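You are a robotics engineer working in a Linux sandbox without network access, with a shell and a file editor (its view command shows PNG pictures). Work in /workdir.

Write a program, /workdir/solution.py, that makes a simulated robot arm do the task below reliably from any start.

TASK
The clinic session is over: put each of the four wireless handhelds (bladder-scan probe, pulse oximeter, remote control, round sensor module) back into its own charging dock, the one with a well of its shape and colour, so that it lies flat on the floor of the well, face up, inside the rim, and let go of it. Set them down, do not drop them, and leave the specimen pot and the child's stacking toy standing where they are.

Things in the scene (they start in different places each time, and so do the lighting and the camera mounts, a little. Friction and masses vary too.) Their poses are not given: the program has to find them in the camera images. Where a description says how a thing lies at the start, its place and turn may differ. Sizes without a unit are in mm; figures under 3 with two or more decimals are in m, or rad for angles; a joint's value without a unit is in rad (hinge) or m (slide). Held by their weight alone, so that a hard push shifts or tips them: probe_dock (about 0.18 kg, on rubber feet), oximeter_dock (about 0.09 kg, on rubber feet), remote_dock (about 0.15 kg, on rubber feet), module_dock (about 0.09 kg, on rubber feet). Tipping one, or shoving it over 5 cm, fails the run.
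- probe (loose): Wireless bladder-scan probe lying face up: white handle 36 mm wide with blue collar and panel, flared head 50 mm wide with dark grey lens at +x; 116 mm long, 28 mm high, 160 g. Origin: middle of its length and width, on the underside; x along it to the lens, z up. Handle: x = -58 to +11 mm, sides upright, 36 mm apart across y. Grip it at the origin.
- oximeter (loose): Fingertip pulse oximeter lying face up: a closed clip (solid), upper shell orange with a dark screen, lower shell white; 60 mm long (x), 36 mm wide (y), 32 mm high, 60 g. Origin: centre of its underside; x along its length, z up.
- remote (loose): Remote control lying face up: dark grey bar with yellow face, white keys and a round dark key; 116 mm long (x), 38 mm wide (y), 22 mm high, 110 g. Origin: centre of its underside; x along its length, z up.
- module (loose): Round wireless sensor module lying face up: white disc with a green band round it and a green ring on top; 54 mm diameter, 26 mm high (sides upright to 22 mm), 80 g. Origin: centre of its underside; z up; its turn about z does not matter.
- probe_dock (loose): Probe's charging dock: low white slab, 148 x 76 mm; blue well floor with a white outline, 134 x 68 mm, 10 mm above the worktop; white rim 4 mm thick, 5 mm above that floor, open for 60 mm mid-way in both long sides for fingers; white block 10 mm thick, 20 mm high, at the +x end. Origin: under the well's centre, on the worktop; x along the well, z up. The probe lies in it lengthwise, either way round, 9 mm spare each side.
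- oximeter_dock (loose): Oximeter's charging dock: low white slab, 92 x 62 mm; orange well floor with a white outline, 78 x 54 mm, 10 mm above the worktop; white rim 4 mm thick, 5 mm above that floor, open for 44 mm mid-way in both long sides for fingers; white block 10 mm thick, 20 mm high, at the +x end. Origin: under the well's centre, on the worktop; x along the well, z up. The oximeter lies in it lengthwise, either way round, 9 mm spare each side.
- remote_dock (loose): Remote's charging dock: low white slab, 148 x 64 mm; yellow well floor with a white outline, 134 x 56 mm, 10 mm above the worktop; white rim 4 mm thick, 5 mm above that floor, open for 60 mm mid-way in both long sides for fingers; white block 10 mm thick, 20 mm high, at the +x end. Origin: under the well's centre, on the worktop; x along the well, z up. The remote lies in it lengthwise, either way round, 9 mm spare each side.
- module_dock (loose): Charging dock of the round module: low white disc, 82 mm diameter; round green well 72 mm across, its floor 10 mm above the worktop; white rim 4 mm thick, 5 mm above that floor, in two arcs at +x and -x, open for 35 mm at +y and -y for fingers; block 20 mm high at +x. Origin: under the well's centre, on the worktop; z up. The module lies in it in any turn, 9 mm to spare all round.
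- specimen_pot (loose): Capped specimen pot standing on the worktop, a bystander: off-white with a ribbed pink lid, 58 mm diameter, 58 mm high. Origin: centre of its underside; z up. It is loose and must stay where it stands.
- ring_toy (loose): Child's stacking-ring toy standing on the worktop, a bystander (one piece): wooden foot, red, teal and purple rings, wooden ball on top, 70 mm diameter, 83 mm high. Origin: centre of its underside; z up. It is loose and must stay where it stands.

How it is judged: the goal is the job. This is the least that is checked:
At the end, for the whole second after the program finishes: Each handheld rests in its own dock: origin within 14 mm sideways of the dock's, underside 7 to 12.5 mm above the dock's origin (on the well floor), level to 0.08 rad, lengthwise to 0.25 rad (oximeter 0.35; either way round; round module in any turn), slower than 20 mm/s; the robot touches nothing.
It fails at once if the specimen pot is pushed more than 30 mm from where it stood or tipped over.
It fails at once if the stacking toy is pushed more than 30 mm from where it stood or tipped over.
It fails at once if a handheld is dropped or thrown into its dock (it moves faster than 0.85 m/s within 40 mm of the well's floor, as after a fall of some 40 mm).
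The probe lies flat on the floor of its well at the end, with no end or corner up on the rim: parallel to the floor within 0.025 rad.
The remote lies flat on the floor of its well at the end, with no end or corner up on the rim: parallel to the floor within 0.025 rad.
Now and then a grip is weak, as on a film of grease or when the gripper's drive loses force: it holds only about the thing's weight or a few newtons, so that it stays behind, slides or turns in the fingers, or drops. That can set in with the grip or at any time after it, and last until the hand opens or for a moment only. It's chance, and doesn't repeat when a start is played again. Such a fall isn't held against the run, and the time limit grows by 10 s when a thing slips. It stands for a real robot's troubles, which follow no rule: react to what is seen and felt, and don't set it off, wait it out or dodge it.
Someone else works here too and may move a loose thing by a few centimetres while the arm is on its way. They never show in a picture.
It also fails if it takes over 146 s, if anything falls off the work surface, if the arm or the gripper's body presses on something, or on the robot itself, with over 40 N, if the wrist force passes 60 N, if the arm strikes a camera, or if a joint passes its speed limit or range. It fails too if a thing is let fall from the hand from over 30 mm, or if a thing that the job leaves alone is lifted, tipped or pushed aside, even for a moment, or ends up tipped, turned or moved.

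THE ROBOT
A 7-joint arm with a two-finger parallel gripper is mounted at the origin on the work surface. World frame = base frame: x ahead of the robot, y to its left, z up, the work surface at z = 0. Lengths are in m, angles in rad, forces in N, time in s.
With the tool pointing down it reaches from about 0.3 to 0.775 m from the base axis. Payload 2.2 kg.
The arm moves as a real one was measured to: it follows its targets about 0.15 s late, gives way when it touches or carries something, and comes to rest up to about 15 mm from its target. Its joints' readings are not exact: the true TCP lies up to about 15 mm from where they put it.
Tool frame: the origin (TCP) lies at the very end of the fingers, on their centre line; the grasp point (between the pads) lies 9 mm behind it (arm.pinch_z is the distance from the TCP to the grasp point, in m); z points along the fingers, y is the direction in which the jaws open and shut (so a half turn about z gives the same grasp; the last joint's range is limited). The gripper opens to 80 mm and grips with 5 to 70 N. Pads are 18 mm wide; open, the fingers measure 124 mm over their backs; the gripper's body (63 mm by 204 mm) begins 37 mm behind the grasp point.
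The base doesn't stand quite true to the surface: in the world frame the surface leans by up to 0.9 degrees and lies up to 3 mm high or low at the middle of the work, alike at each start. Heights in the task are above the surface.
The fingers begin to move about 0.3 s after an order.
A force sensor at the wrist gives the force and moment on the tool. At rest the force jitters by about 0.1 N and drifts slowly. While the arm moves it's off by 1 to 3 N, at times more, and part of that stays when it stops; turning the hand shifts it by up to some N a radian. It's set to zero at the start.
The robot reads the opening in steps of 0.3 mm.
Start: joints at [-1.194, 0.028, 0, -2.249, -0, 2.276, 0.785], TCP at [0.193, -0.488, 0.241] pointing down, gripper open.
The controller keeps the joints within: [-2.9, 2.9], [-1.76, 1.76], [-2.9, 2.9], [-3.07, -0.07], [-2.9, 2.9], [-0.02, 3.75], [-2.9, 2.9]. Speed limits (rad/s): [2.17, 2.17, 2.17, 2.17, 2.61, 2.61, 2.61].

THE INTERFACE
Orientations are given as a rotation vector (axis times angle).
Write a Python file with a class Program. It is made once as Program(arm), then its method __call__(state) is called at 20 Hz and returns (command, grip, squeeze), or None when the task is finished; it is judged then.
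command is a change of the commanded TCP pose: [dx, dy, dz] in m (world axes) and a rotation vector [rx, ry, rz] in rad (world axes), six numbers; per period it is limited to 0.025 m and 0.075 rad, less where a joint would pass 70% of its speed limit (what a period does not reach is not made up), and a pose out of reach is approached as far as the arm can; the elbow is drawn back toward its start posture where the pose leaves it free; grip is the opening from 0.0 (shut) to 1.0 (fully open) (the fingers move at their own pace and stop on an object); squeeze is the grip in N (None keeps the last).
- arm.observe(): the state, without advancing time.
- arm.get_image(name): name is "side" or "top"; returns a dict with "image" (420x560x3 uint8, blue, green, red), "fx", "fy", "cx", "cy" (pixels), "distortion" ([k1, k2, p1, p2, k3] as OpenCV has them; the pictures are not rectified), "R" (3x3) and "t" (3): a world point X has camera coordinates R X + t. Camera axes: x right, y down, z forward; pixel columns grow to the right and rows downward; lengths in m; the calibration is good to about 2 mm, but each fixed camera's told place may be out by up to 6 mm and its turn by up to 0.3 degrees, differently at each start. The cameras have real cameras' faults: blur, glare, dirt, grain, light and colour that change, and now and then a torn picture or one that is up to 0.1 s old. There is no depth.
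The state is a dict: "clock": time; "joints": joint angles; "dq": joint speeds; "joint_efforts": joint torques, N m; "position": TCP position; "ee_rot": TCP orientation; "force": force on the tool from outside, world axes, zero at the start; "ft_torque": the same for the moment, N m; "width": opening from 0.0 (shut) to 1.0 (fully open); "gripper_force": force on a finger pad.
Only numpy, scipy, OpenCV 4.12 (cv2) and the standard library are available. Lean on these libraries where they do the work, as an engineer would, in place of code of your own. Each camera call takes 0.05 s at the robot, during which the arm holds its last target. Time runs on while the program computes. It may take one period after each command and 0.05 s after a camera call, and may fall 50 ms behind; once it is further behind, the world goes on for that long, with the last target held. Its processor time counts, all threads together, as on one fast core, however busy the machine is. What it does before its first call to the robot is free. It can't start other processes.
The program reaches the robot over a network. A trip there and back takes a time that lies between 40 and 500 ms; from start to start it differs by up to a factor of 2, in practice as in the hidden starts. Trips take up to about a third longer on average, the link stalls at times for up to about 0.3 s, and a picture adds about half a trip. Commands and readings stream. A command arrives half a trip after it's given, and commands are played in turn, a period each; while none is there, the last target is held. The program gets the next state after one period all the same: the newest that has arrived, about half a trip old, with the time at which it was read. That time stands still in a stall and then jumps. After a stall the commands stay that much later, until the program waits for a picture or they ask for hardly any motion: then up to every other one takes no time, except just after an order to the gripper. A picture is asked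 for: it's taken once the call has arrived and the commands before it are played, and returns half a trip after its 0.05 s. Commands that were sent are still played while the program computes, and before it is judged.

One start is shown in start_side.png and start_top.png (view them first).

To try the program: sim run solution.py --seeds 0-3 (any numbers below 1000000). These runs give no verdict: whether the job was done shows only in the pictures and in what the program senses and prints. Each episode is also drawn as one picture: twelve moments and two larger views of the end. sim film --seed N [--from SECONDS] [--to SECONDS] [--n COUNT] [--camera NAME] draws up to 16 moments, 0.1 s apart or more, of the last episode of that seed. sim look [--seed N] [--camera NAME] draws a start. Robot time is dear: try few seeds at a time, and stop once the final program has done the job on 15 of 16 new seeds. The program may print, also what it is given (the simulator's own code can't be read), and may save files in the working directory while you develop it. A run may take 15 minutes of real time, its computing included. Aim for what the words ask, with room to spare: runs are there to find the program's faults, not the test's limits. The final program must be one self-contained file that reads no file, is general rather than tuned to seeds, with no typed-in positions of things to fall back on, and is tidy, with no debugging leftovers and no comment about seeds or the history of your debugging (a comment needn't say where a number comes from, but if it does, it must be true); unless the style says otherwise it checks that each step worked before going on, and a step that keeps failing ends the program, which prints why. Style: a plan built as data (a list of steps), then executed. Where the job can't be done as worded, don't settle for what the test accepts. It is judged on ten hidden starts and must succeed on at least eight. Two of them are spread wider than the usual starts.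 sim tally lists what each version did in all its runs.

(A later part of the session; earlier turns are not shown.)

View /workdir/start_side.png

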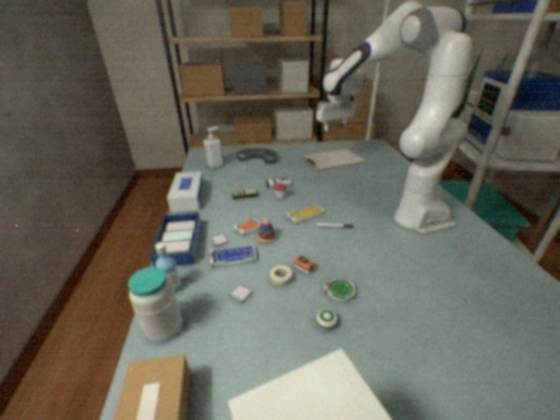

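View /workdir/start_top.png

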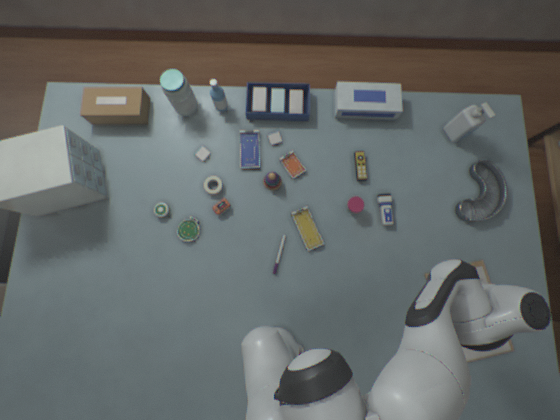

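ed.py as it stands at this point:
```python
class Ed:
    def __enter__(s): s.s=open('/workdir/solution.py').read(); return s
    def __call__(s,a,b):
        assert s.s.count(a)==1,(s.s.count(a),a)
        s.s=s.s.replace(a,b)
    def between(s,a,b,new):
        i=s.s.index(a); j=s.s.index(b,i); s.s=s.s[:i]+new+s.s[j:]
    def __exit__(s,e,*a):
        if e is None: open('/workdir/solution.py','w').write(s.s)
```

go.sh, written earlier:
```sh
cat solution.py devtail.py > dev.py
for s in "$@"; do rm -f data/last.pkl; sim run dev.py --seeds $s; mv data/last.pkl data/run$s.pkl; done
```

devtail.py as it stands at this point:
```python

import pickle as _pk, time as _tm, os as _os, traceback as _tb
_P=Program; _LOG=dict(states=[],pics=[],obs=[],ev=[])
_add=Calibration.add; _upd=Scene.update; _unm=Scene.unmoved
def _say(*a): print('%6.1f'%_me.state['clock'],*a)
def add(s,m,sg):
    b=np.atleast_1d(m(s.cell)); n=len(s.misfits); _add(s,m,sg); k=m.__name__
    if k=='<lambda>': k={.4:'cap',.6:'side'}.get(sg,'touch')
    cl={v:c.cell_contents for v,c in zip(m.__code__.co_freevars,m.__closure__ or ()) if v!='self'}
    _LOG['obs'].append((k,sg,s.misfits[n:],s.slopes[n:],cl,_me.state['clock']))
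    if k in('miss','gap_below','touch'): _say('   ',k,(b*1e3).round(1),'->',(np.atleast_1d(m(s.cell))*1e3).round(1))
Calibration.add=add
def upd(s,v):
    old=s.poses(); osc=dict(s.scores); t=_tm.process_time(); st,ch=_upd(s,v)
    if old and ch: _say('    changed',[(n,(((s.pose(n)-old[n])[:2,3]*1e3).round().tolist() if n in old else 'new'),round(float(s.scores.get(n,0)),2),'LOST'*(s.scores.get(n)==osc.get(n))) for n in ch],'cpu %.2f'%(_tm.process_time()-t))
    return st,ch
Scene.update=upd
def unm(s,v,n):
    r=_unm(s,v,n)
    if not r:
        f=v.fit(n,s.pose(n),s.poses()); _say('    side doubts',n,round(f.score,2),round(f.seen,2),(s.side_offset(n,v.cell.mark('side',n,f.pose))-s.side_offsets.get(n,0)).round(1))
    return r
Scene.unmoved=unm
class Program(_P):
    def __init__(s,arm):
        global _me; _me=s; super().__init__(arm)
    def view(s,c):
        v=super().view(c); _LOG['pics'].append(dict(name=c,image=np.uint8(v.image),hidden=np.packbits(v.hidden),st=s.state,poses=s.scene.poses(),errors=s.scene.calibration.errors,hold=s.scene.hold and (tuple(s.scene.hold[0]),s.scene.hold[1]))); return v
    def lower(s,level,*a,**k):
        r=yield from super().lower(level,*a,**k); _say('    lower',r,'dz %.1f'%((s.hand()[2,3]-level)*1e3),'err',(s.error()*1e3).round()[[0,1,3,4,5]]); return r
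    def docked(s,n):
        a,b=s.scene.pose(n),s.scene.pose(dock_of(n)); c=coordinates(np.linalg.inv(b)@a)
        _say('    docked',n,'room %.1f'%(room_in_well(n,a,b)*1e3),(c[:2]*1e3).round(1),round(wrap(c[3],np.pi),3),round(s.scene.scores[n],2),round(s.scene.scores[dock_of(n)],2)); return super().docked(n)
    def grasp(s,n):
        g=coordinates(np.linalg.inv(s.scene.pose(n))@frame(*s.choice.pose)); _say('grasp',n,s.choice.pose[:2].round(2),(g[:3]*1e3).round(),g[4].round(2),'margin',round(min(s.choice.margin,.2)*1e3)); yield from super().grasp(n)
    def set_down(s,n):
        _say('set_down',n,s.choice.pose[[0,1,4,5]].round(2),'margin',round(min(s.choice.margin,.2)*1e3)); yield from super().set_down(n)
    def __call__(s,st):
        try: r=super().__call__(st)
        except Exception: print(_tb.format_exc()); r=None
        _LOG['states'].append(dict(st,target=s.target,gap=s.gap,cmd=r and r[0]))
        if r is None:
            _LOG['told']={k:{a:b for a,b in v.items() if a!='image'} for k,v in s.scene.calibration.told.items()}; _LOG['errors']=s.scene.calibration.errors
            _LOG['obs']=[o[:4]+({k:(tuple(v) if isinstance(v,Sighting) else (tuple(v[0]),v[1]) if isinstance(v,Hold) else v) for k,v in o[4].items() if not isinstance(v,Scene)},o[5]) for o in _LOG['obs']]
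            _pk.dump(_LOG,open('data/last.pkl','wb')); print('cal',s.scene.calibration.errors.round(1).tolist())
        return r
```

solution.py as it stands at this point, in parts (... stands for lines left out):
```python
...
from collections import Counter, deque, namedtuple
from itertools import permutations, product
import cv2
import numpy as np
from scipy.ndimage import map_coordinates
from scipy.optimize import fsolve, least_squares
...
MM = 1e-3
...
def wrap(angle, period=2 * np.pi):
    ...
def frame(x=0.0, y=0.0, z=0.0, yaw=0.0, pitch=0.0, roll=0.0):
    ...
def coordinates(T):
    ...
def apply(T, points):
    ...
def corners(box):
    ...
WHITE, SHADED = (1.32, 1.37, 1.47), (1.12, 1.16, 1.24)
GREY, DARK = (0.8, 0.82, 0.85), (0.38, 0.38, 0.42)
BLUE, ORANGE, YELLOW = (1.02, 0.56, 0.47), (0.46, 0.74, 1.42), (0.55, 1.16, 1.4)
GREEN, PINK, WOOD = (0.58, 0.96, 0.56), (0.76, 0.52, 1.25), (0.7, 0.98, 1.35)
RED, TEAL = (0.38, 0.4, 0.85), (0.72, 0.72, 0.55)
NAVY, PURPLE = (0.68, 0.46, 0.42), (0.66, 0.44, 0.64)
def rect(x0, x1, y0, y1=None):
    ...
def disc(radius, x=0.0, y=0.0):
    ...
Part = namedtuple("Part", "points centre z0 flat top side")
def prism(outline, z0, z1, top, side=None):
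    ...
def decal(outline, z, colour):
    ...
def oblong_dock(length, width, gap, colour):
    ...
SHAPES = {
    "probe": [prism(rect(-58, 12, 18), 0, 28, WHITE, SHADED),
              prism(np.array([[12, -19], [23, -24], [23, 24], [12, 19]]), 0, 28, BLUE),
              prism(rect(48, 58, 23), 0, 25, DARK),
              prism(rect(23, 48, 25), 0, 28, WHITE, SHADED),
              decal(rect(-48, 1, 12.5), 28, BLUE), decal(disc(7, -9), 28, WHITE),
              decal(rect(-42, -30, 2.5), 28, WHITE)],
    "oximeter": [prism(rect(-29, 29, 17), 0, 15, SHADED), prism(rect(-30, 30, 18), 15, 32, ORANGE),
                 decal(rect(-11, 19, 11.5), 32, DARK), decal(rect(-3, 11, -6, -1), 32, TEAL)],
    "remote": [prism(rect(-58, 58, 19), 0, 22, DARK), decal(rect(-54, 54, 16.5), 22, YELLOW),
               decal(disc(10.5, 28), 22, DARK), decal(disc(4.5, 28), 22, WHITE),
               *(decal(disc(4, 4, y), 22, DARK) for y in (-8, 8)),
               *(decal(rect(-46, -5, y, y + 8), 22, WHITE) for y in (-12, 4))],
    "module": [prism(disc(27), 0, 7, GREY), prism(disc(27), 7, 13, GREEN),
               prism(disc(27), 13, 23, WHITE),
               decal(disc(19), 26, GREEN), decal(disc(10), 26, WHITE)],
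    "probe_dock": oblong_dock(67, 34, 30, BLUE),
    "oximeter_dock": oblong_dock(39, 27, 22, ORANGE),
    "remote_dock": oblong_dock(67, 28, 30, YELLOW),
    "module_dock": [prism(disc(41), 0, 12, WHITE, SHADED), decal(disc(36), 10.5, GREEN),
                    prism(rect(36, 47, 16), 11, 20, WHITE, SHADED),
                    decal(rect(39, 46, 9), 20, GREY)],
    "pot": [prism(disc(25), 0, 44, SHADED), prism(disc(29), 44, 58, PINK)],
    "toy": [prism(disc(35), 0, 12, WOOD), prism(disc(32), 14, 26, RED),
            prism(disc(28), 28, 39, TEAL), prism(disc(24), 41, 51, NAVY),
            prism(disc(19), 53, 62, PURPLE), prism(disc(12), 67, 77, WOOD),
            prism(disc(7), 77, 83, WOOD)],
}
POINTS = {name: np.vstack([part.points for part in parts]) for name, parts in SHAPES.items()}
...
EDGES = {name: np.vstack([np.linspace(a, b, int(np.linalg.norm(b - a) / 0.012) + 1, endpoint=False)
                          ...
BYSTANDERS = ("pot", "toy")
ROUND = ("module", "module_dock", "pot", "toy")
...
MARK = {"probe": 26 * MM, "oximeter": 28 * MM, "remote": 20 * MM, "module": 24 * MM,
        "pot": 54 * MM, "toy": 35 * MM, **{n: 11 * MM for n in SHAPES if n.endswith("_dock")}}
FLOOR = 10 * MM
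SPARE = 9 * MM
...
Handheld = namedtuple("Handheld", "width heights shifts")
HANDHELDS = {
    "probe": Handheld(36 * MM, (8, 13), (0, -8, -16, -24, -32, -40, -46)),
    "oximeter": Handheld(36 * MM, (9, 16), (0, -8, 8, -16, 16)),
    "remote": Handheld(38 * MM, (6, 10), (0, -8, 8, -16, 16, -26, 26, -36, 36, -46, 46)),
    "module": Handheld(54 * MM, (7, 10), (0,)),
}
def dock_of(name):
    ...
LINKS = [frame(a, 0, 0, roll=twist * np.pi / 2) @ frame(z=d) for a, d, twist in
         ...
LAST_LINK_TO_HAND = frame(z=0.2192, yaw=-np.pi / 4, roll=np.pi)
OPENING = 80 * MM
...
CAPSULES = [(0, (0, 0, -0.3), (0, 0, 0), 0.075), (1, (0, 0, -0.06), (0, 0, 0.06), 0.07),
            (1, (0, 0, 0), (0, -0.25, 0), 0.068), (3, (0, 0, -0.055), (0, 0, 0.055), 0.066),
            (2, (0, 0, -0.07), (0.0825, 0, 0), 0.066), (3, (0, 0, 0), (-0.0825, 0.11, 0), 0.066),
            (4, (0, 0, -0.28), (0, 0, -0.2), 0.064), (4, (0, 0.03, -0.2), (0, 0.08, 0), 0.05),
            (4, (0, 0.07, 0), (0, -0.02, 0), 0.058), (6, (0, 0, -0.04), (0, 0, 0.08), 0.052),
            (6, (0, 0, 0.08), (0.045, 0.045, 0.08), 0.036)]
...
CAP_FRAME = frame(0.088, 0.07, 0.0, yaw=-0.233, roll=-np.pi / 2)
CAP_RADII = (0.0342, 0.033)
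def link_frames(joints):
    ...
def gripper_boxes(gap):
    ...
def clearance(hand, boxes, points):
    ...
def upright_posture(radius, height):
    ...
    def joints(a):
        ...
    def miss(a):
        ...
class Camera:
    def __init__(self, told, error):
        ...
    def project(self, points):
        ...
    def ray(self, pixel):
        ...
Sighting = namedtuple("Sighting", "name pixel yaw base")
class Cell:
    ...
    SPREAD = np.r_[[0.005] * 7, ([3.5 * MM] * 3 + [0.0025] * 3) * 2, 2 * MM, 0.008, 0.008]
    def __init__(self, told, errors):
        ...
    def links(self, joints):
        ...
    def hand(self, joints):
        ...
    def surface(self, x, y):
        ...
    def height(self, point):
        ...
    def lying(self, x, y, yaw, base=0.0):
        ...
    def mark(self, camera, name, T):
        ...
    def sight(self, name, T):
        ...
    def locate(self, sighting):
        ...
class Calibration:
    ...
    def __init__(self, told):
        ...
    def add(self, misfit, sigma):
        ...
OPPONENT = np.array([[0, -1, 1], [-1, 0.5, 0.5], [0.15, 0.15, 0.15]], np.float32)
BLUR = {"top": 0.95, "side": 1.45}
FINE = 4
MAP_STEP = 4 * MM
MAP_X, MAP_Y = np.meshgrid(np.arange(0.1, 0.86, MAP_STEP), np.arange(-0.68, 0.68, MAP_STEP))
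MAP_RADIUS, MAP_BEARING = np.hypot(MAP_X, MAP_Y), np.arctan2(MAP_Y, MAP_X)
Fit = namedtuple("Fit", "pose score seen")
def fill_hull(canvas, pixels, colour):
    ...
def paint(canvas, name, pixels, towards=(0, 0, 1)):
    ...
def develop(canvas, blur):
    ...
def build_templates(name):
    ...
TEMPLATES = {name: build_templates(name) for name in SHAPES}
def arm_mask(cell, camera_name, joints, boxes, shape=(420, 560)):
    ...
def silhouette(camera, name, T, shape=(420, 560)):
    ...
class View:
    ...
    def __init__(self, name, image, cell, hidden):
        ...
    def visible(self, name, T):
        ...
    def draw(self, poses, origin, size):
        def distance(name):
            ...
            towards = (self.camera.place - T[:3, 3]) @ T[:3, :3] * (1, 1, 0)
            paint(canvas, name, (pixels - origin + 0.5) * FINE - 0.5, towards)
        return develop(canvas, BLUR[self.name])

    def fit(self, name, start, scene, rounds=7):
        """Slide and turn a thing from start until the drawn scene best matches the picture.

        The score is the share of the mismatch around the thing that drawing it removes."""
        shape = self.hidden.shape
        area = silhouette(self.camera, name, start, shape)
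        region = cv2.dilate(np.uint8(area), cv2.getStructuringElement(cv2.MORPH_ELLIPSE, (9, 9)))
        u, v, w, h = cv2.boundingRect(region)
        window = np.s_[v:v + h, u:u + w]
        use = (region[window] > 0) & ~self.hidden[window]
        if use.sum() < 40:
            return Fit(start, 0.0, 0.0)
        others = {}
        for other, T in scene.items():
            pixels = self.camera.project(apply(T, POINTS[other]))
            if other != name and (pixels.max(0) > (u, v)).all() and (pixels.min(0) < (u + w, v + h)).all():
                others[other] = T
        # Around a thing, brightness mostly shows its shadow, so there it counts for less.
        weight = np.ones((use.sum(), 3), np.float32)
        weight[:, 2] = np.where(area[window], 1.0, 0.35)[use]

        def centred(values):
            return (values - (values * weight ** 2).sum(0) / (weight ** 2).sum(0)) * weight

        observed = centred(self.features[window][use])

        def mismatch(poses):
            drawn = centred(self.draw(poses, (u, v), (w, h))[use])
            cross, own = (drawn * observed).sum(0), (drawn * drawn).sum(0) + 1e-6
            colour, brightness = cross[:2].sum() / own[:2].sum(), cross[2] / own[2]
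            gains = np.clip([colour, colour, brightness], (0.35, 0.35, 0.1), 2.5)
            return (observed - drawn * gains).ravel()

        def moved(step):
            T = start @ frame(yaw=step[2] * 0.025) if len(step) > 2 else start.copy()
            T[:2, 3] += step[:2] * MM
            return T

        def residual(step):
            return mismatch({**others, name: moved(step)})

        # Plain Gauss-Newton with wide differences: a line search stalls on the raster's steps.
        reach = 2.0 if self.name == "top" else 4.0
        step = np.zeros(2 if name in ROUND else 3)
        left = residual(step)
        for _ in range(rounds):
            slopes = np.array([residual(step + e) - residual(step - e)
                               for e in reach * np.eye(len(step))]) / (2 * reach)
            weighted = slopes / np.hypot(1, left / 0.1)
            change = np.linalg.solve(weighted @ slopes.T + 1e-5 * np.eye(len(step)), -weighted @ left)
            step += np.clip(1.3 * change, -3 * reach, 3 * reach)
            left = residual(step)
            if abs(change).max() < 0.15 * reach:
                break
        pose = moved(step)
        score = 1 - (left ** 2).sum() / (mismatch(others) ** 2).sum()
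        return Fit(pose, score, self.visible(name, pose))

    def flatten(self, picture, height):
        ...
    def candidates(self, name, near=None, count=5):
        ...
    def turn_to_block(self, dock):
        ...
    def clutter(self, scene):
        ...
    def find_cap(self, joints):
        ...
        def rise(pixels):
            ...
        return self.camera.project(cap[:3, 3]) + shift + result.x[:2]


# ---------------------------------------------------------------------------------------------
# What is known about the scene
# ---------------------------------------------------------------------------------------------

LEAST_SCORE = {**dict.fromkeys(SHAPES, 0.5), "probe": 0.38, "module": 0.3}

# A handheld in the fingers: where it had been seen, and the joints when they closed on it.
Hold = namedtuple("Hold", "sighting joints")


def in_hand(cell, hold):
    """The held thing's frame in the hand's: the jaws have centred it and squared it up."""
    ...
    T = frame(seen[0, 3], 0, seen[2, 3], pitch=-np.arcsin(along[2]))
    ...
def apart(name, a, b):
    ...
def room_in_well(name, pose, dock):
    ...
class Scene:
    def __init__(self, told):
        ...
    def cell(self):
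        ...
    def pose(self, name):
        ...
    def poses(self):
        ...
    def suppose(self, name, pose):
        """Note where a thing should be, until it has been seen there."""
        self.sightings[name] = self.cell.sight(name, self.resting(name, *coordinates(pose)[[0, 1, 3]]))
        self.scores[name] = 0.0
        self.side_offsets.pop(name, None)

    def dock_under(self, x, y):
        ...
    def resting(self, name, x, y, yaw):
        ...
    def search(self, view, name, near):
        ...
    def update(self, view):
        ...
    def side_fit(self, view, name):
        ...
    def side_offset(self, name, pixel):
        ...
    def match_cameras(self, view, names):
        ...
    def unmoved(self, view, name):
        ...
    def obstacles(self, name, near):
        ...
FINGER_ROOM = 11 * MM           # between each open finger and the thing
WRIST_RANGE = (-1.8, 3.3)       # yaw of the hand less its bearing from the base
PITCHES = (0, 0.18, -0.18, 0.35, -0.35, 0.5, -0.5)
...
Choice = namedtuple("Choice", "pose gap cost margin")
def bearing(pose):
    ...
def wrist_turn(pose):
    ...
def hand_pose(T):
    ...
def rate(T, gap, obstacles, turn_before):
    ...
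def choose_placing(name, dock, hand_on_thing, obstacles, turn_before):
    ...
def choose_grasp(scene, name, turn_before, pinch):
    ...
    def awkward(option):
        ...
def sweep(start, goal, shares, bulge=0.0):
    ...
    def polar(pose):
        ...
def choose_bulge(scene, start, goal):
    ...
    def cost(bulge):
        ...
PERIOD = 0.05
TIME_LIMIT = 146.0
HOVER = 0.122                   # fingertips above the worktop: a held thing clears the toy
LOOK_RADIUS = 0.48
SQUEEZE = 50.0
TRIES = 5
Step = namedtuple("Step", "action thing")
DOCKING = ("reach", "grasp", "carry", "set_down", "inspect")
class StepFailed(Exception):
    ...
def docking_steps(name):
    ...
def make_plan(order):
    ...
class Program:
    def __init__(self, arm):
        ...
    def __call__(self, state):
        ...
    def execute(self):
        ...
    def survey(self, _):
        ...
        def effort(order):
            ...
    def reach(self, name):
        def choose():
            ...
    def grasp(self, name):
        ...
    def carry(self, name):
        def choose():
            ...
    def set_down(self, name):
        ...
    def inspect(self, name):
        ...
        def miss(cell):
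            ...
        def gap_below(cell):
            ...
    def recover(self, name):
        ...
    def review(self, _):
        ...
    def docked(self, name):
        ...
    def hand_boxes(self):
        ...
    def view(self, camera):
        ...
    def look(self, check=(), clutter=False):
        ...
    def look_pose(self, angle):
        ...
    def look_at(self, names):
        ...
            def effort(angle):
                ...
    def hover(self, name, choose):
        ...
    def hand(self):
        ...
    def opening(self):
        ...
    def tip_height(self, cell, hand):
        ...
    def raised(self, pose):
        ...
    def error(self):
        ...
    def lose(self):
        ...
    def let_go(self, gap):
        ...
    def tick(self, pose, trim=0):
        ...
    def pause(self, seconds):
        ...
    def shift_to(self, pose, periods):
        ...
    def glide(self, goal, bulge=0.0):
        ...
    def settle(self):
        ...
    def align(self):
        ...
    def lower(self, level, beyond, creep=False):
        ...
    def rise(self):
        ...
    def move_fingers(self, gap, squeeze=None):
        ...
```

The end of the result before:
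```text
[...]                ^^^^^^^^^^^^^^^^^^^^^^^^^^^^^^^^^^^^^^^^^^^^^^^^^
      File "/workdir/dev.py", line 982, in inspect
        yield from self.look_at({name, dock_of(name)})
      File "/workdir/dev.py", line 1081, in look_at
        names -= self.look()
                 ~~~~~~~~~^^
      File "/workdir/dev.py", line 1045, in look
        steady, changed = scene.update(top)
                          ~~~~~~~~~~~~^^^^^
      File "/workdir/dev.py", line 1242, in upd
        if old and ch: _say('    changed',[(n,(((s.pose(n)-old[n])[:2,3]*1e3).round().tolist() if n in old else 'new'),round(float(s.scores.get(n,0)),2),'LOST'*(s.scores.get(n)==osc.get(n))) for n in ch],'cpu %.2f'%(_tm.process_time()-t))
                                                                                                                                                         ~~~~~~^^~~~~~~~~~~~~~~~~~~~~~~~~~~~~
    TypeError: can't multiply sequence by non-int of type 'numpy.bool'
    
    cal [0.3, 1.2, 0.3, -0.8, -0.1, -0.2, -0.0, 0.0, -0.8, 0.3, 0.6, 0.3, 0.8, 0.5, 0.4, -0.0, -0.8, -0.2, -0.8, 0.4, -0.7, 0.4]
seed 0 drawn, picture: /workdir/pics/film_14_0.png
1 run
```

```bash
cd /workdir; sed -i "s/'LOST'\*(s/'LOST'*bool(s/" devtail.py; wc -l solution.py; bash go.sh 0 1
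```

```text
1227 solution.py
seed 0: stopped at 146.01 s: out of time (146.01 s, 45.06 s of it while the program computed)
  peaks (forces smoothed over 0.04 s; joint_speed as a share of its limit): {'wrist_N': 6.71, 'joint_speed': 0.37}
  printed:
       7.3 grasp remote [ 0.49 -0.5 ] [0. 0. 6.] 0.0 margin 200
      10.0     lower True dz 4.3 err [-2.  2.  1.  1.  0.]
      10.0     touch [4.3] -> [-0.1]
      16.9 set_down remote [ 0.61  0.08 -0.    0.01] margin 42
      19.8     lower True dz -0.3 err [-0. -0.  0.  0.  6.]
      24.1     changed [('remote', [0.0, 0.0], 0.0, 'LOST'), ('remote_dock', [0.0, 0.0], 0.93, 'LOST')] cpu 1.11
      25.2     changed [('remote', [0.0, 0.0], 0.0, 'LOST'), ('remote_dock', [0.0, 0.0], 0.93, 'LOST')] cpu 1.11
      26.5     changed [('remote', [0.0, 0.0], 0.0, 'LOST'), ('remote_dock', [0.0, 0.0], 0.93, 'LOST')] cpu 1.14
      29.1     changed [('remote', [0.0, 0.0], 0.0, 'LOST'), ('remote_dock', [0.0, 0.0], 0.93, 'LOST')] cpu 1.14
      30.5     changed [('remote', [0.0, 0.0], 0.0, 'LOST'), ('remote_dock', [0.0, 0.0], 0.93, 'LOST')] cpu 1.14
      31.8     changed [('remote', [0.0, 0.0], 0.0, 'LOST'), ('remote_dock', [0.0, 0.0], 0.93, 'LOST')] cpu 1.16
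      36.1     changed [('remote', [0.0, 0.0], 0.0, 'LOST'), ('remote_dock', [0.0, 0.0], 0.93, 'LOST')] cpu 1.14
      37.5     changed [('remote', [0.0, 0.0], 0.0, 'LOST'), ('remote_dock', [0.0, 0.0], 0.93, 'LOST')] cpu 1.08
      38.8     changed [('remote', [0.0, 0.0], 0.0, 'LOST'), ('remote_dock', [0.0, 0.0], 0.93, 'LOST')] cpu 1.12
      44.2     changed [('remote', [-4.0, 0.0], 0.5, ''), ('remote_dock', [0.0, 0.0], 0.93, 'LOST')] cpu 0.83
      45.3     changed [('remote_dock', [0.0, 0.0], 0.93, 'LOST')] cpu 0.46
      45.9     changed [('remote_dock', [0.0, 0.0], 0.93, 'LOST')] cpu 0.49
    45.9 s: inspect remote failed: cannot see remote_dock
      47.4     changed [('remote_dock', [0.0, 0.0], 0.93, 'LOST')] cpu 0.48
      48.1     changed [('remote_dock', [0.0, 0.0], 0.93, 'LOST')] cpu 0.49
      48.8     changed [('remote_dock', [0.0, 0.0], 0.93, 'LOST')] cpu 0.49
      51.4 grasp remote [0.61 0.08] [0. 0. 6.] 0.0 margin 39
      53.5     lower False dz 11.8 err [-1. -0.  1.  1.  9.]
      57.6 set_down remote [0.61 0.08 0.01 0.01] margin 42
      60.0     lower True dz 0.1 err [-1. -0. -1.  1. -2.]
      64.1     changed [('remote', [0.0, 0.0], 0.0, 'LOST'), ('remote_dock', [0.0, 0.0], 0.93, 'LOST')] cpu 1.12
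      65.4     changed [('remote', [0.0, 0.0], 0.0, 'LOST'), ('remote_dock', [0.0, 0.0], 0.93, 'LOST')] cpu 1.10
      66.7     changed [('remote', [0.0, 0.0], 0.0, 'LOST'), ('remote_dock', [0.0, 0.0], 0.93, 'LOST')] cpu 1.14
      69.5     changed [('remote', [0.0, 0.0], 0.0, 'LOST'), ('remote_dock', [0.0, 0.0], 0.93, 'LOST')] cpu 1.30
      70.9     changed [('remote', [0.0, 0.0], 0.0, 'LOST'), ('remote_dock', [0.0, 0.0], 0.93, 'LOST')] cpu 1.18
      72.3     changed [('remote', [0.0, 0.0], 0.0, 'LOST'), ('remote_dock', [0.0, 0.0], 0.93, 'LOST')] cpu 1.20
      75.2     changed [('remote', [0.0, 0.0], 0.0, 'LOST'), ('remote_dock', [0.0, 0.0], 0.93, 'LOST')] cpu 1.18
      76.6     changed [('remote', [0.0, 0.0], 0.0, 'LOST'), ('remote_dock', [0.0, 0.0], 0.93, 'LOST')] cpu 1.16
      77.9     changed [('remote', [0.0, 0.0], 0.0, 'LOST'), ('remote_dock', [0.0, 0.0], 0.93, 'LOST')] cpu 1.18
      83.2     changed [('remote', [-3.0, 1.0], 0.52, ''), ('remote_dock', [0.0, 0.0], 0.93, 'LOST')] cpu 0.87
      84.3     changed [('remote_dock', [0.0, 0.0], 0.93, 'LOST')] cpu 0.48
      85.0     changed [('remote_dock', [0.0, 0.0], 0.93, 'LOST')] cpu 0.49
    85.0 s: inspect remote failed: cannot see remote_dock
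      86.5     changed [('remote_dock', [0.0, 0.0], 0.93, 'LOST')] cpu 0.87
      87.5     changed [('remote_dock', [0.0, 0.0], 0.93, 'LOST')] cpu 0.48
      88.2     changed [('remote_dock', [0.0, 0.0], 0.93, 'LOST')] cpu 0.88
      90.8 grasp remote [0.61 0.08] [-0. -0.  6.] 0.0 margin 40
      93.0     lower False dz 7.4 err [-0.  0.  3. -3. -2.]
      97.7 set_down remote [0.61 0.08 0.01 0.01] margin 41
     100.1     lower True dz 0.1 err [-1. -0. -3.  1. -3.]
     104.2     changed [('remote', [0.0, 0.0], 0.0, 'LOST'), ('remote_dock', [0.0, 0.0], 0.93, 'LOST')] cpu 1.14
     105.3     changed [('remote', [0.0, 0.0], 0.0, 'LOST'), ('remote_dock', [0.0, 0.0], 0.93, 'LOST')] cpu 1.20
     106.6     changed [('remote', [0.0, 0.0], 0.0, 'LOST'), ('remote_dock', [0.0, 0.0], 0.93, 'LOST')] cpu 1.18
     109.5     changed [('remote', [0.0, 0.0], 0.0, 'LOST'), ('remote_dock', [0.0, 0.0], 0.93, 'LOST')] cpu 1.21
     110.8     changed [('remote', [0.0, 0.0], 0.0, 'LOST'), ('remote_dock', [0.0, 0.0], 0.93, 'LOST')] cpu 1.20
     112.0     changed [('remote', [0.0, 0.0], 0.0, 'LOST'), ('remote_dock', [0.0, 0.0], 0.93, 'LOST')] cpu 1.22
     114.6     changed [('remote', [0.0, 0.0], 0.0, 'LOST'), ('remote_dock', [0.0, 0.0], 0.93, 'LOST')] cpu 1.88
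     116.1     changed [('remote', [0.0, 0.0], 0.0, 'LOST'), ('remote_dock', [0.0, 0.0], 0.93, 'LOST')] cpu 1.25
     117.4     changed [('remote', [0.0, 0.0], 0.0, 'LOST'), ('remote_dock', [0.0, 0.0], 0.93, 'LOST')] cpu 1.30
     122.8     changed [('remote', [0.0, 0.0], 0.0, 'LOST'), ('remote_dock', [0.0, 0.0], 0.93, 'LOST')] cpu 1.73
     124.6     changed [('remote', [0.0, 0.0], 0.0, 'LOST'), ('remote_dock', [0.0, 0.0], 0.93, 'LOST')] cpu 1.19
     125.7     changed [('remote', [0.0, 0.0], 0.0, 'LOST'), ('remote_dock', [0.0, 0.0], 0.93, 'LOST')] cpu 1.24
    125.7 s: inspect remote failed: cannot see remote, remote_dock
     127.5     changed [('remote', [-2.0, 2.0], 0.5, ''), ('remote_dock', [0.0, 0.0], 0.93, 'LOST')] cpu 1.19
     128.6     changed [('remote', [0.0, 0.0], 0.5, 'LOST'), ('remote_dock', [0.0, 0.0], 0.93, 'LOST')] cpu 1.26
     129.9     changed [('remote_dock', [0.0, 0.0], 0.93, 'LOST')] cpu 1.13
     133.0 grasp remote [0.61 0.08] [0. 0. 6.] 0.0 margin 40
     135.1     lower False dz 5.2 err [-1. -0.  2.  1.  8.]
     138.8 set_down remote [0.61 0.08 0.01 0.01] margin 42
     141.3     lower True dz 0.1 err [-2. -1.  0.  4.  5.]
     145.3     changed [('remote', [0.0, 0.0], 0.0, 'LOST'), ('remote_dock', [0.0, 0.0], 0.93, 'LOST')] cpu 1.28
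seed 0 drawn, picture: /workdir/pics/film_15_0.png
1 run
seed 1: stopped at 146.01 s: out of time (146.01 s, 33.18 s of it while the program computed)
  peaks (forces smoothed over 0.04 s; joint_speed as a share of its limit): {'wrist_N': 7.12, 'joint_speed': 0.31}
  printed:
       7.2 grasp probe [ 0.42 -0.35] [-0.  0.  8.] -0.0 margin 200
      10.3     lower True dz 0.6 err [ 0.  0.  1. -0. -0.]
      10.3     touch [0.6] -> [0.]
      18.9 set_down probe [ 0.44  0.13 -0.01 -0.  ] margin 17
      21.9     lower True dz -0.6 err [-0.  0.  5.  3. -4.]
      25.6     changed [('probe', [2.0, 2.0], 0.66, ''), ('probe_dock', [0.0, 0.0], 0.88, 'LOST')] cpu 0.56
      26.3     changed [('probe_dock', [0.0, 0.0], 0.88, 'LOST')] cpu 0.54
      27.0     changed [('probe_dock', [0.0, 0.0], 0.88, 'LOST')] cpu 0.52
      29.0     changed [('probe_dock', [0.0, 0.0], 0.88, 'LOST')] cpu 0.54
      29.6     changed [('probe_dock', [0.0, 0.0], 0.88, 'LOST')] cpu 0.52
      30.2     changed [('probe_dock', [0.0, 0.0], 0.88, 'LOST')] cpu 0.63
      34.8     changed [('probe_dock', [0.0, 0.0], 0.88, 'LOST')] cpu 0.78
      35.7     changed [('probe_dock', [0.0, 0.0], 0.88, 'LOST')] cpu 0.78
      36.7     changed [('probe_dock', [0.0, 0.0], 0.88, 'LOST')] cpu 0.71
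      39.2     changed [('probe_dock', [0.0, 0.0], 0.88, 'LOST')] cpu 0.57
      40.0     changed [('probe_dock', [0.0, 0.0], 0.88, 'LOST')] cpu 0.83
      41.0     changed [('probe_dock', [0.0, 0.0], 0.88, 'LOST')] cpu 0.72
    41.0 s: inspect probe failed: cannot see probe_dock
      42.5     changed [('probe_dock', [0.0, 0.0], 0.88, 'LOST')] cpu 0.57
      43.2     changed [('probe_dock', [0.0, 0.0], 0.88, 'LOST')] cpu 0.55
      43.9     changed [('probe_dock', [0.0, 0.0], 0.88, 'LOST')] cpu 0.72
      46.7 grasp probe [0.44 0.13] [-0.  0.  8.] -0.0 margin 14
      48.8     lower False dz 11.9 err [ -1.   0.   3.   2. -10.]
      53.4 set_down probe [ 0.44  0.13 -0.   -0.  ] margin 16
      55.7     lower True dz 0.1 err [-1. -1. -5.  1.  2.]
      59.6     changed [('probe', [1.0, 1.0], 0.66, ''), ('probe_dock', [0.0, 0.0], 0.88, 'LOST')] cpu 0.52
      60.3     changed [('probe_dock', [0.0, 0.0], 0.88, 'LOST')] cpu 0.50
      60.9     changed [('probe_dock', [0.0, 0.0], 0.88, 'LOST')] cpu 0.50
      63.0     changed [('probe_dock', [0.0, 0.0], 0.88, 'LOST')] cpu 0.69
      63.9     changed [('probe_dock', [0.0, 0.0], 0.88, 'LOST')] cpu 0.57
      64.7     changed [('probe_dock', [0.0, 0.0], 0.88, 'LOST')] cpu 0.54
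      67.9     changed [('probe_dock', [0.0, 0.0], 0.88, 'LOST')] cpu 0.50
      68.6     changed [('probe_dock', [0.0, 0.0], 0.88, 'LOST')] cpu 0.54
      69.4     changed [('probe_dock', [0.0, 0.0], 0.88, 'LOST')] cpu 0.66
      73.1     changed [('probe_dock', [0.0, 0.0], 0.88, 'LOST')] cpu 0.59
      74.0     changed [('probe_dock', [0.0, 0.0], 0.88, 'LOST')] cpu 0.55
      74.8     changed [('probe_dock', [0.0, 0.0], 0.88, 'LOST')] cpu 0.66
    74.8 s: inspect probe failed: cannot see probe_dock
      76.1     changed [('probe_dock', [0.0, 0.0], 0.88, 'LOST')] cpu 0.54
      76.9     changed [('probe_dock', [0.0, 0.0], 0.88, 'LOST')] cpu 0.57
      77.7     changed [('probe_dock', [0.0, 0.0], 0.88, 'LOST')] cpu 0.54
      80.6 grasp probe [0.44 0.13] [ 0.  0. 13.] 0.0 margin 15
      82.6     lower False dz 4.2 err [ -1.  -0.   4.   2. -11.]
      86.3 set_down probe [ 0.44  0.13  0.   -0.  ] margin 17
      88.5     lower True dz 0.2 err [-1.  0. -5.  0.  1.]
      92.3     changed [('probe', [0.0, 1.0], 0.66, ''), ('probe_dock', [0.0, 0.0], 0.88, 'LOST')] cpu 0.49
      93.0     changed [('probe_dock', [0.0, 0.0], 0.88, 'LOST')] cpu 0.57
      93.8     changed [('probe_dock', [0.0, 0.0], 0.88, 'LOST')] cpu 0.53
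      96.0     changed [('probe_dock', [0.0, 0.0], 0.88, 'LOST')] cpu 0.51
      96.7     changed [('probe_dock', [0.0, 0.0], 0.88, 'LOST')] cpu 0.51
      97.5     changed [('probe_dock', [0.0, 0.0], 0.88, 'LOST')] cpu 0.50
     100.7     changed [('probe_dock', [0.0, 0.0], 0.88, 'LOST')] cpu 0.51
     101.4     changed [('probe_dock', [0.0, 0.0], 0.88, 'LOST')] cpu 0.55
     102.2     changed [('probe_dock', [0.0, 0.0], 0.88, 'LOST')] cpu 0.50
     105.7     changed [('probe_dock', [0.0, 0.0], 0.88, 'LOST')] cpu 0.66
     106.6     changed [('probe_dock', [0.0, 0.0], 0.88, 'LOST')] cpu 0.74
     107.5     changed [('probe_dock', [0.0, 0.0], 0.88, 'LOST')] cpu 0.81
    107.5 s: inspect probe failed: cannot see probe_dock
     109.1     changed [('probe_dock', [0.0, 0.0], 0.88, 'LOST')] cpu 0.93
     109.9     changed [('probe_dock', [0.0, 0.0], 0.88, 'LOST')] cpu 0.71
     110.5     changed [('probe_dock', [0.0, 0.0], 0.88, 'LOST')] cpu 0.55
     113.2 grasp probe [0.44 0.13] [0. 0. 8.] -0.0 margin 14
     115.3     lower False dz 3.6 err [ -1.  -0.   4.   3. -11.]
     118.8 set_down probe [ 0.44  0.13  0.   -0.  ] margin 16
     121.2     lower True dz 0.2 err [-3.  0. -7.  2.  0.]
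     125.1     changed [('probe', [0.0, 1.0], 0.66, ''), ('probe_dock', [0.0, 0.0], 0.88, 'LOST')] cpu 0.52
     125.8     changed [('probe_dock', [0.0, 0.0], 0.88, 'LOST')] cpu 0.52
     126.6     changed [('probe_dock', [0.0, 0.0], 0.88, 'LOST')] cpu 0.50
     130.3     changed [('probe_dock', [0.0, 0.0], 0.88, 'LOST')] cpu 0.53
     131.1     changed [('probe_dock', [0.0, 0.0], 0.88, 'LOST')] cpu 0.54
     131.8     changed [('probe_dock', [0.0, 0.0], 0.88, 'LOST')] cpu 0.55
     136.4     changed [('probe_dock', [0.0, 0.0], 0.88, 'LOST')] cpu 0.52
     136.9     changed [('probe_dock', [0.0, 0.0], 0.88, 'LOST')] cpu 0.78
     137.6     changed [('probe_dock', [0.0, 0.0], 0.88, 'LOST')] cpu 0.73
     139.8     changed [('probe_dock', [0.0, 0.0], 0.88, 'LOST')] cpu 0.54
     140.4     changed [('probe_dock', [0.0, 0.0], 0.88, 'LOST')] cpu 0.64
     141.0     changed [('probe_dock', [0.0, 0.0], 0.88, 'LOST')] cpu 0.88
    141.0 s: inspect probe failed: cannot see probe_dock
     142.2     changed [('probe_dock', [0.0, 0.0], 0.88, 'LOST')] cpu 0.58
     143.0     changed [('probe_dock', [0.0, 0.0], 0.88, 'LOST')] cpu 0.54
     143.7     changed [('probe_dock', [0.0, 0.0], 0.88, 'LOST')] cpu 0.56
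seed 1 drawn, picture: /workdir/pics/film_16_1.png
1 run
mv: cannot stat 'data/last.pkl': No such file or directory
mv: cannot stat 'data/last.pkl': No such file or directory
```

View /workdir/pics/film_15_0.png

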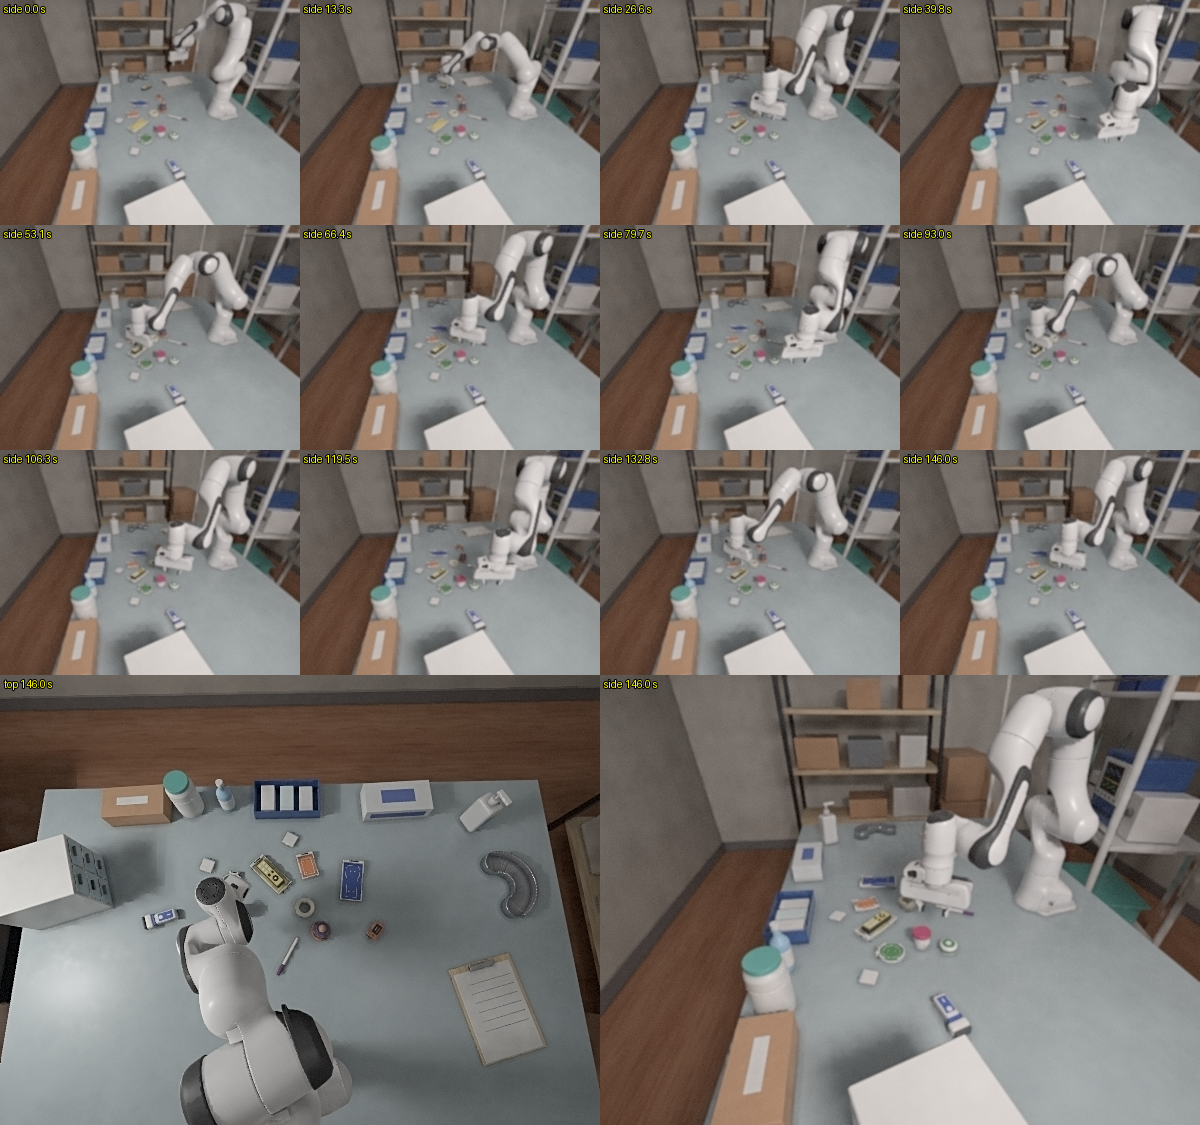

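```bash
cd /workdir; python3 - <<'E'
from ed import Ed
with Ed() as r:
    r('''        score = 1 - (left ** 2).sum() / (mismatch(others) ** 2).sum()
''','''        without = {other: T for other, T in others.items()
                   if dock_of(other) != name or self.cell.height(T[:3, 3]) < FLOOR / 2}
        score = 1 - (left ** 2).sum() / (mismatch(without) ** 2).sum()
''')
    r('''        The score is the share of the mismatch around the thing that drawing it removes."""''','''        The score is the share of the mismatch around the thing that drawing it removes; a dock
        is scored together with its handheld, if that lies on it."""''')
    r('''LEAST_SCORE = {**dict.fromkeys(SHAPES, 0.5), "probe": 0.38, "module": 0.3}
''','''LEAST_SCORE = {**dict.fromkeys(SHAPES, 0.4), "probe": 0.3, "module": 0.2, "remote": 0.2, "oximeter": 0.15}
''')
    r('''        self.scores[name] = 0.0
''','''        self.scores[name] = self.scores[dock_of(name)] = 0.0
''')
E
sed -i "s/        if r is None:$/        if r is None or st['clock']>143:/" devtail.py; sed -i "s/^        return r$/        return r if st['clock']<=143 else None/" devtail.py; tail -12 devtail.py | cut -c1-100; grep -n "return r" devtail.py
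```

```text
        g=coordinates(np.linalg.inv(s.scene.pose(n))@frame(*s.choice.pose)); _say('grasp',n,s.choice
    def set_down(s,n):
        _say('set_down',n,s.choice.pose[[0,1,4,5]].round(2),'margin',round(min(s.choice.margin,.2)*1
    def __call__(s,st):
        try: r=super().__call__(st)
        except Exception: print(_tb.format_exc()); r=None
        _LOG['states'].append(dict(st,target=s.target,gap=s.gap,cmd=r and r[0]))
        if r is None or st['clock']>143:
            _LOG['told']={k:{a:b for a,b in v.items() if a!='image'} for k,v in s.scene.calibration.
            _LOG['obs']=[o[:4]+({k:(tuple(v) if isinstance(v,Sighting) else (tuple(v[0]),v[1]) if is
            _pk.dump(_LOG,open('data/last.pkl','wb')); print('cal',s.scene.calibration.errors.round(
        return r if st['clock']<=143 else None
22:    return r
30:        r=yield from super().lower(level,*a,**k); _say('    lower',r,'dz %.1f'%((s.hand()[2,3]-level)*1e3),'err',(s.error()*1e3).round()[[0,1,3,4,5]]); return r
46:        return r if st['clock']<=143 else None
```

```bash
cd /workdir; bash go.sh 1
```

```text
seed 1: ran (98.69 s, 5.52 s of it while the program computed)
  peaks (forces smoothed over 0.04 s; joint_speed as a share of its limit): {'wrist_N': 12.54, 'joint_speed': 0.58}
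  printed:
       7.0 grasp probe [ 0.42 -0.35] [ 0. -0.  8.] 0.0 margin 200
      10.0     lower True dz 0.6 err [ 0.  0.  1. -0. -1.]
      10.0     touch [0.6] -> [0.]
      18.7 set_down probe [ 0.44  0.13 -0.01 -0.  ] margin 17
      21.6     lower True dz -0.3 err [-1.  0.  4.  4. -4.]
      25.4     changed [('probe_dock', [1.0, -0.0], 0.58, ''), ('probe', [-0.0, 2.0], 0.66, '')] cpu 0.05
      25.6     miss [-0.8  2.2  1.6] -> [-0.1  1.6  1.4]
      25.6     docked probe room 7.2 [-0.4  2.2] 0.019 0.67 0.64
      25.6     gap_below [-0.6] -> [-0.4]
      28.8 grasp remote [0.5  0.43] [-0. -0.  6.] 0.0 margin 116
      31.8     lower True dz 0.7 err [-1. -1.  4. -0. 10.]
      31.8     touch [0.6] -> [-0.]
      39.8 set_down remote [ 0.69 -0.07  0.    0.  ] margin 70
      42.4     lower True dz 1.3 err [-2.  0.  1.  2.  1.]
      46.7     changed [('remote_dock', [3.0, -1.0], 0.7, ''), ('remote', [0.0, 0.0], 0.0, 'LOST')] cpu 0.76
      47.4     changed [('remote', [-2.0, 3.0], 0.2, '')] cpu 0.79
      48.1     miss [-1.9  3.   0.8] -> [-0.7  1.3  0.9]
      48.1     docked remote room 5.5 [-3.1  2. ] 0.02 0.22 0.75
      48.1     gap_below [1.6] -> [1.3]
      50.3 grasp oximeter [0.63 0.15] [16. -0.  9.] 0.0 margin 13
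      53.4     lower True dz -0.1 err [-0. -0. -3.  1.  9.]
      53.4     touch [-0.2] -> [-0.1]
      61.6 set_down oximeter [ 0.5  -0.08  0.    0.  ] margin 87
      64.6     lower True dz -0.2 err [-2.  0. -3. -0.  1.]
      68.4     changed [('oximeter', [2.0, 4.0], 0.16, ''), ('oximeter_dock', [3.0, 1.0], 0.73, '')] cpu 0.09
      68.7     miss [2.  3.3 7.1] -> [1.4 2.1 7. ]
      68.7     docked oximeter room 5.8 [2.4 0.8] 0.046 0.16 0.75
      68.7     gap_below [-0.3] -> [-0.3]
      72.0     changed [('oximeter', [0.0, -0.0], 0.18, '')] cpu 0.07
      72.3     changed [('oximeter', [-0.0, -0.0], 0.18, '')] cpu 0.06
      72.8 grasp module [0.28 0.32] [0. 0. 7.] -0.0 margin 200
      76.3     lower True dz -1.3 err [0. 0. 1. 2. 1.]
      76.3     touch [-1.4] -> [-0.5]
      85.5     changed [('oximeter', [-5.0, -6.0], 0.21, '')] cpu 0.32
      86.2 set_down module [ 0.42 -0.47 -0.01  0.  ] margin 200
      88.8     lower True dz 1.8 err [-1.  1.  2.  1.  1.]
      92.8     changed [('module', [2.0, 1.0], 0.42, ''), ('module_dock', [-1.0, -0.0], 0.48, '')] cpu 0.07
      93.1     miss [2.  1.4 0. ] -> [1.4 1.1 0. ]
      93.1     docked module room 5.8 [2.2 2.4] -0.001 0.42 0.53
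      93.1     gap_below [1.7] -> [1.4]
      94.3     changed [('oximeter', [-0.0, 0.0], 0.19, '')] cpu 0.06
      94.6     changed [('oximeter', [1.0, -0.0], 0.21, '')] cpu 0.38
      95.1     changed [('oximeter', [-1.0, 1.0], 0.22, '')] cpu 0.07
      96.9     docked probe room 7.3 [-0.2  2. ] 0.011 0.67 0.66
      96.9     docked oximeter room 3.1 [-5.8  1. ] -0.003 0.21 0.78
      96.9     docked remote room 6.1 [-2.4  2. ] 0.016 0.25 0.75
      96.9     docked module room 6.0 [2.  2.3] -0.001 0.42 0.53
    96.9 s: all four handhelds are in their docks.
    cal [0.3, 1.5, 1.1, -0.6, 1.3, -0.0, -0.8, -0.6, 1.0, 0.3, -0.4, -2.0, 0.9, -0.3, 0.2, 0.6, -0.2, -0.1, -0.5, -0.5, -0.2, 0.2]
seed 1 drawn, picture: /workdir/pics/film_17_1.png
1 run
```

```bash
cd /workdir; cat > show.py <<'E'
from solution import *
import pickle,sys
def load(seed): return pickle.load(open(f'data/run{seed}.pkl','rb'))
def mkview(L,p): return View(p['name'],p['image'],Cell(L['told'],p['errors']),np.unpackbits(p['hidden']).reshape(420,560)>0)
def tile(v,poses,n,k=7):
    o=np.int32(v.cell.mark(v.name,n,poses[n]))-26; inv=np.linalg.inv(OPPONENT)
    raw=v.image[o[1]:o[1]+52,o[0]:o[0]+52]; raw=raw/np.median(raw.reshape(-1,3),0)*(1-.25*v.hidden[o[1]:o[1]+52,o[0]:o[0]+52,None]*np.array([1,1,0]))
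    return np.uint8(np.clip(cv2.resize(np.vstack([raw,cv2.transform(v.draw(poses,o,(52,52)),inv)])*130,None,fx=k,fy=k,interpolation=cv2.INTER_CUBIC),0,255))
if __name__=='__main__':
    L=load(sys.argv[1]); t=[]
    for cam in('top','side'):
        p=[p for p in L['pics'] if p['name']==cam][-1]; v=mkview(L,p); t.append(np.hstack([tile(v,p['poses'],n) for n in HANDHELDS]))
    cv2.imwrite('v.png',np.vstack(t))
E
python3 show.py 1
```

View /workdir/v.png

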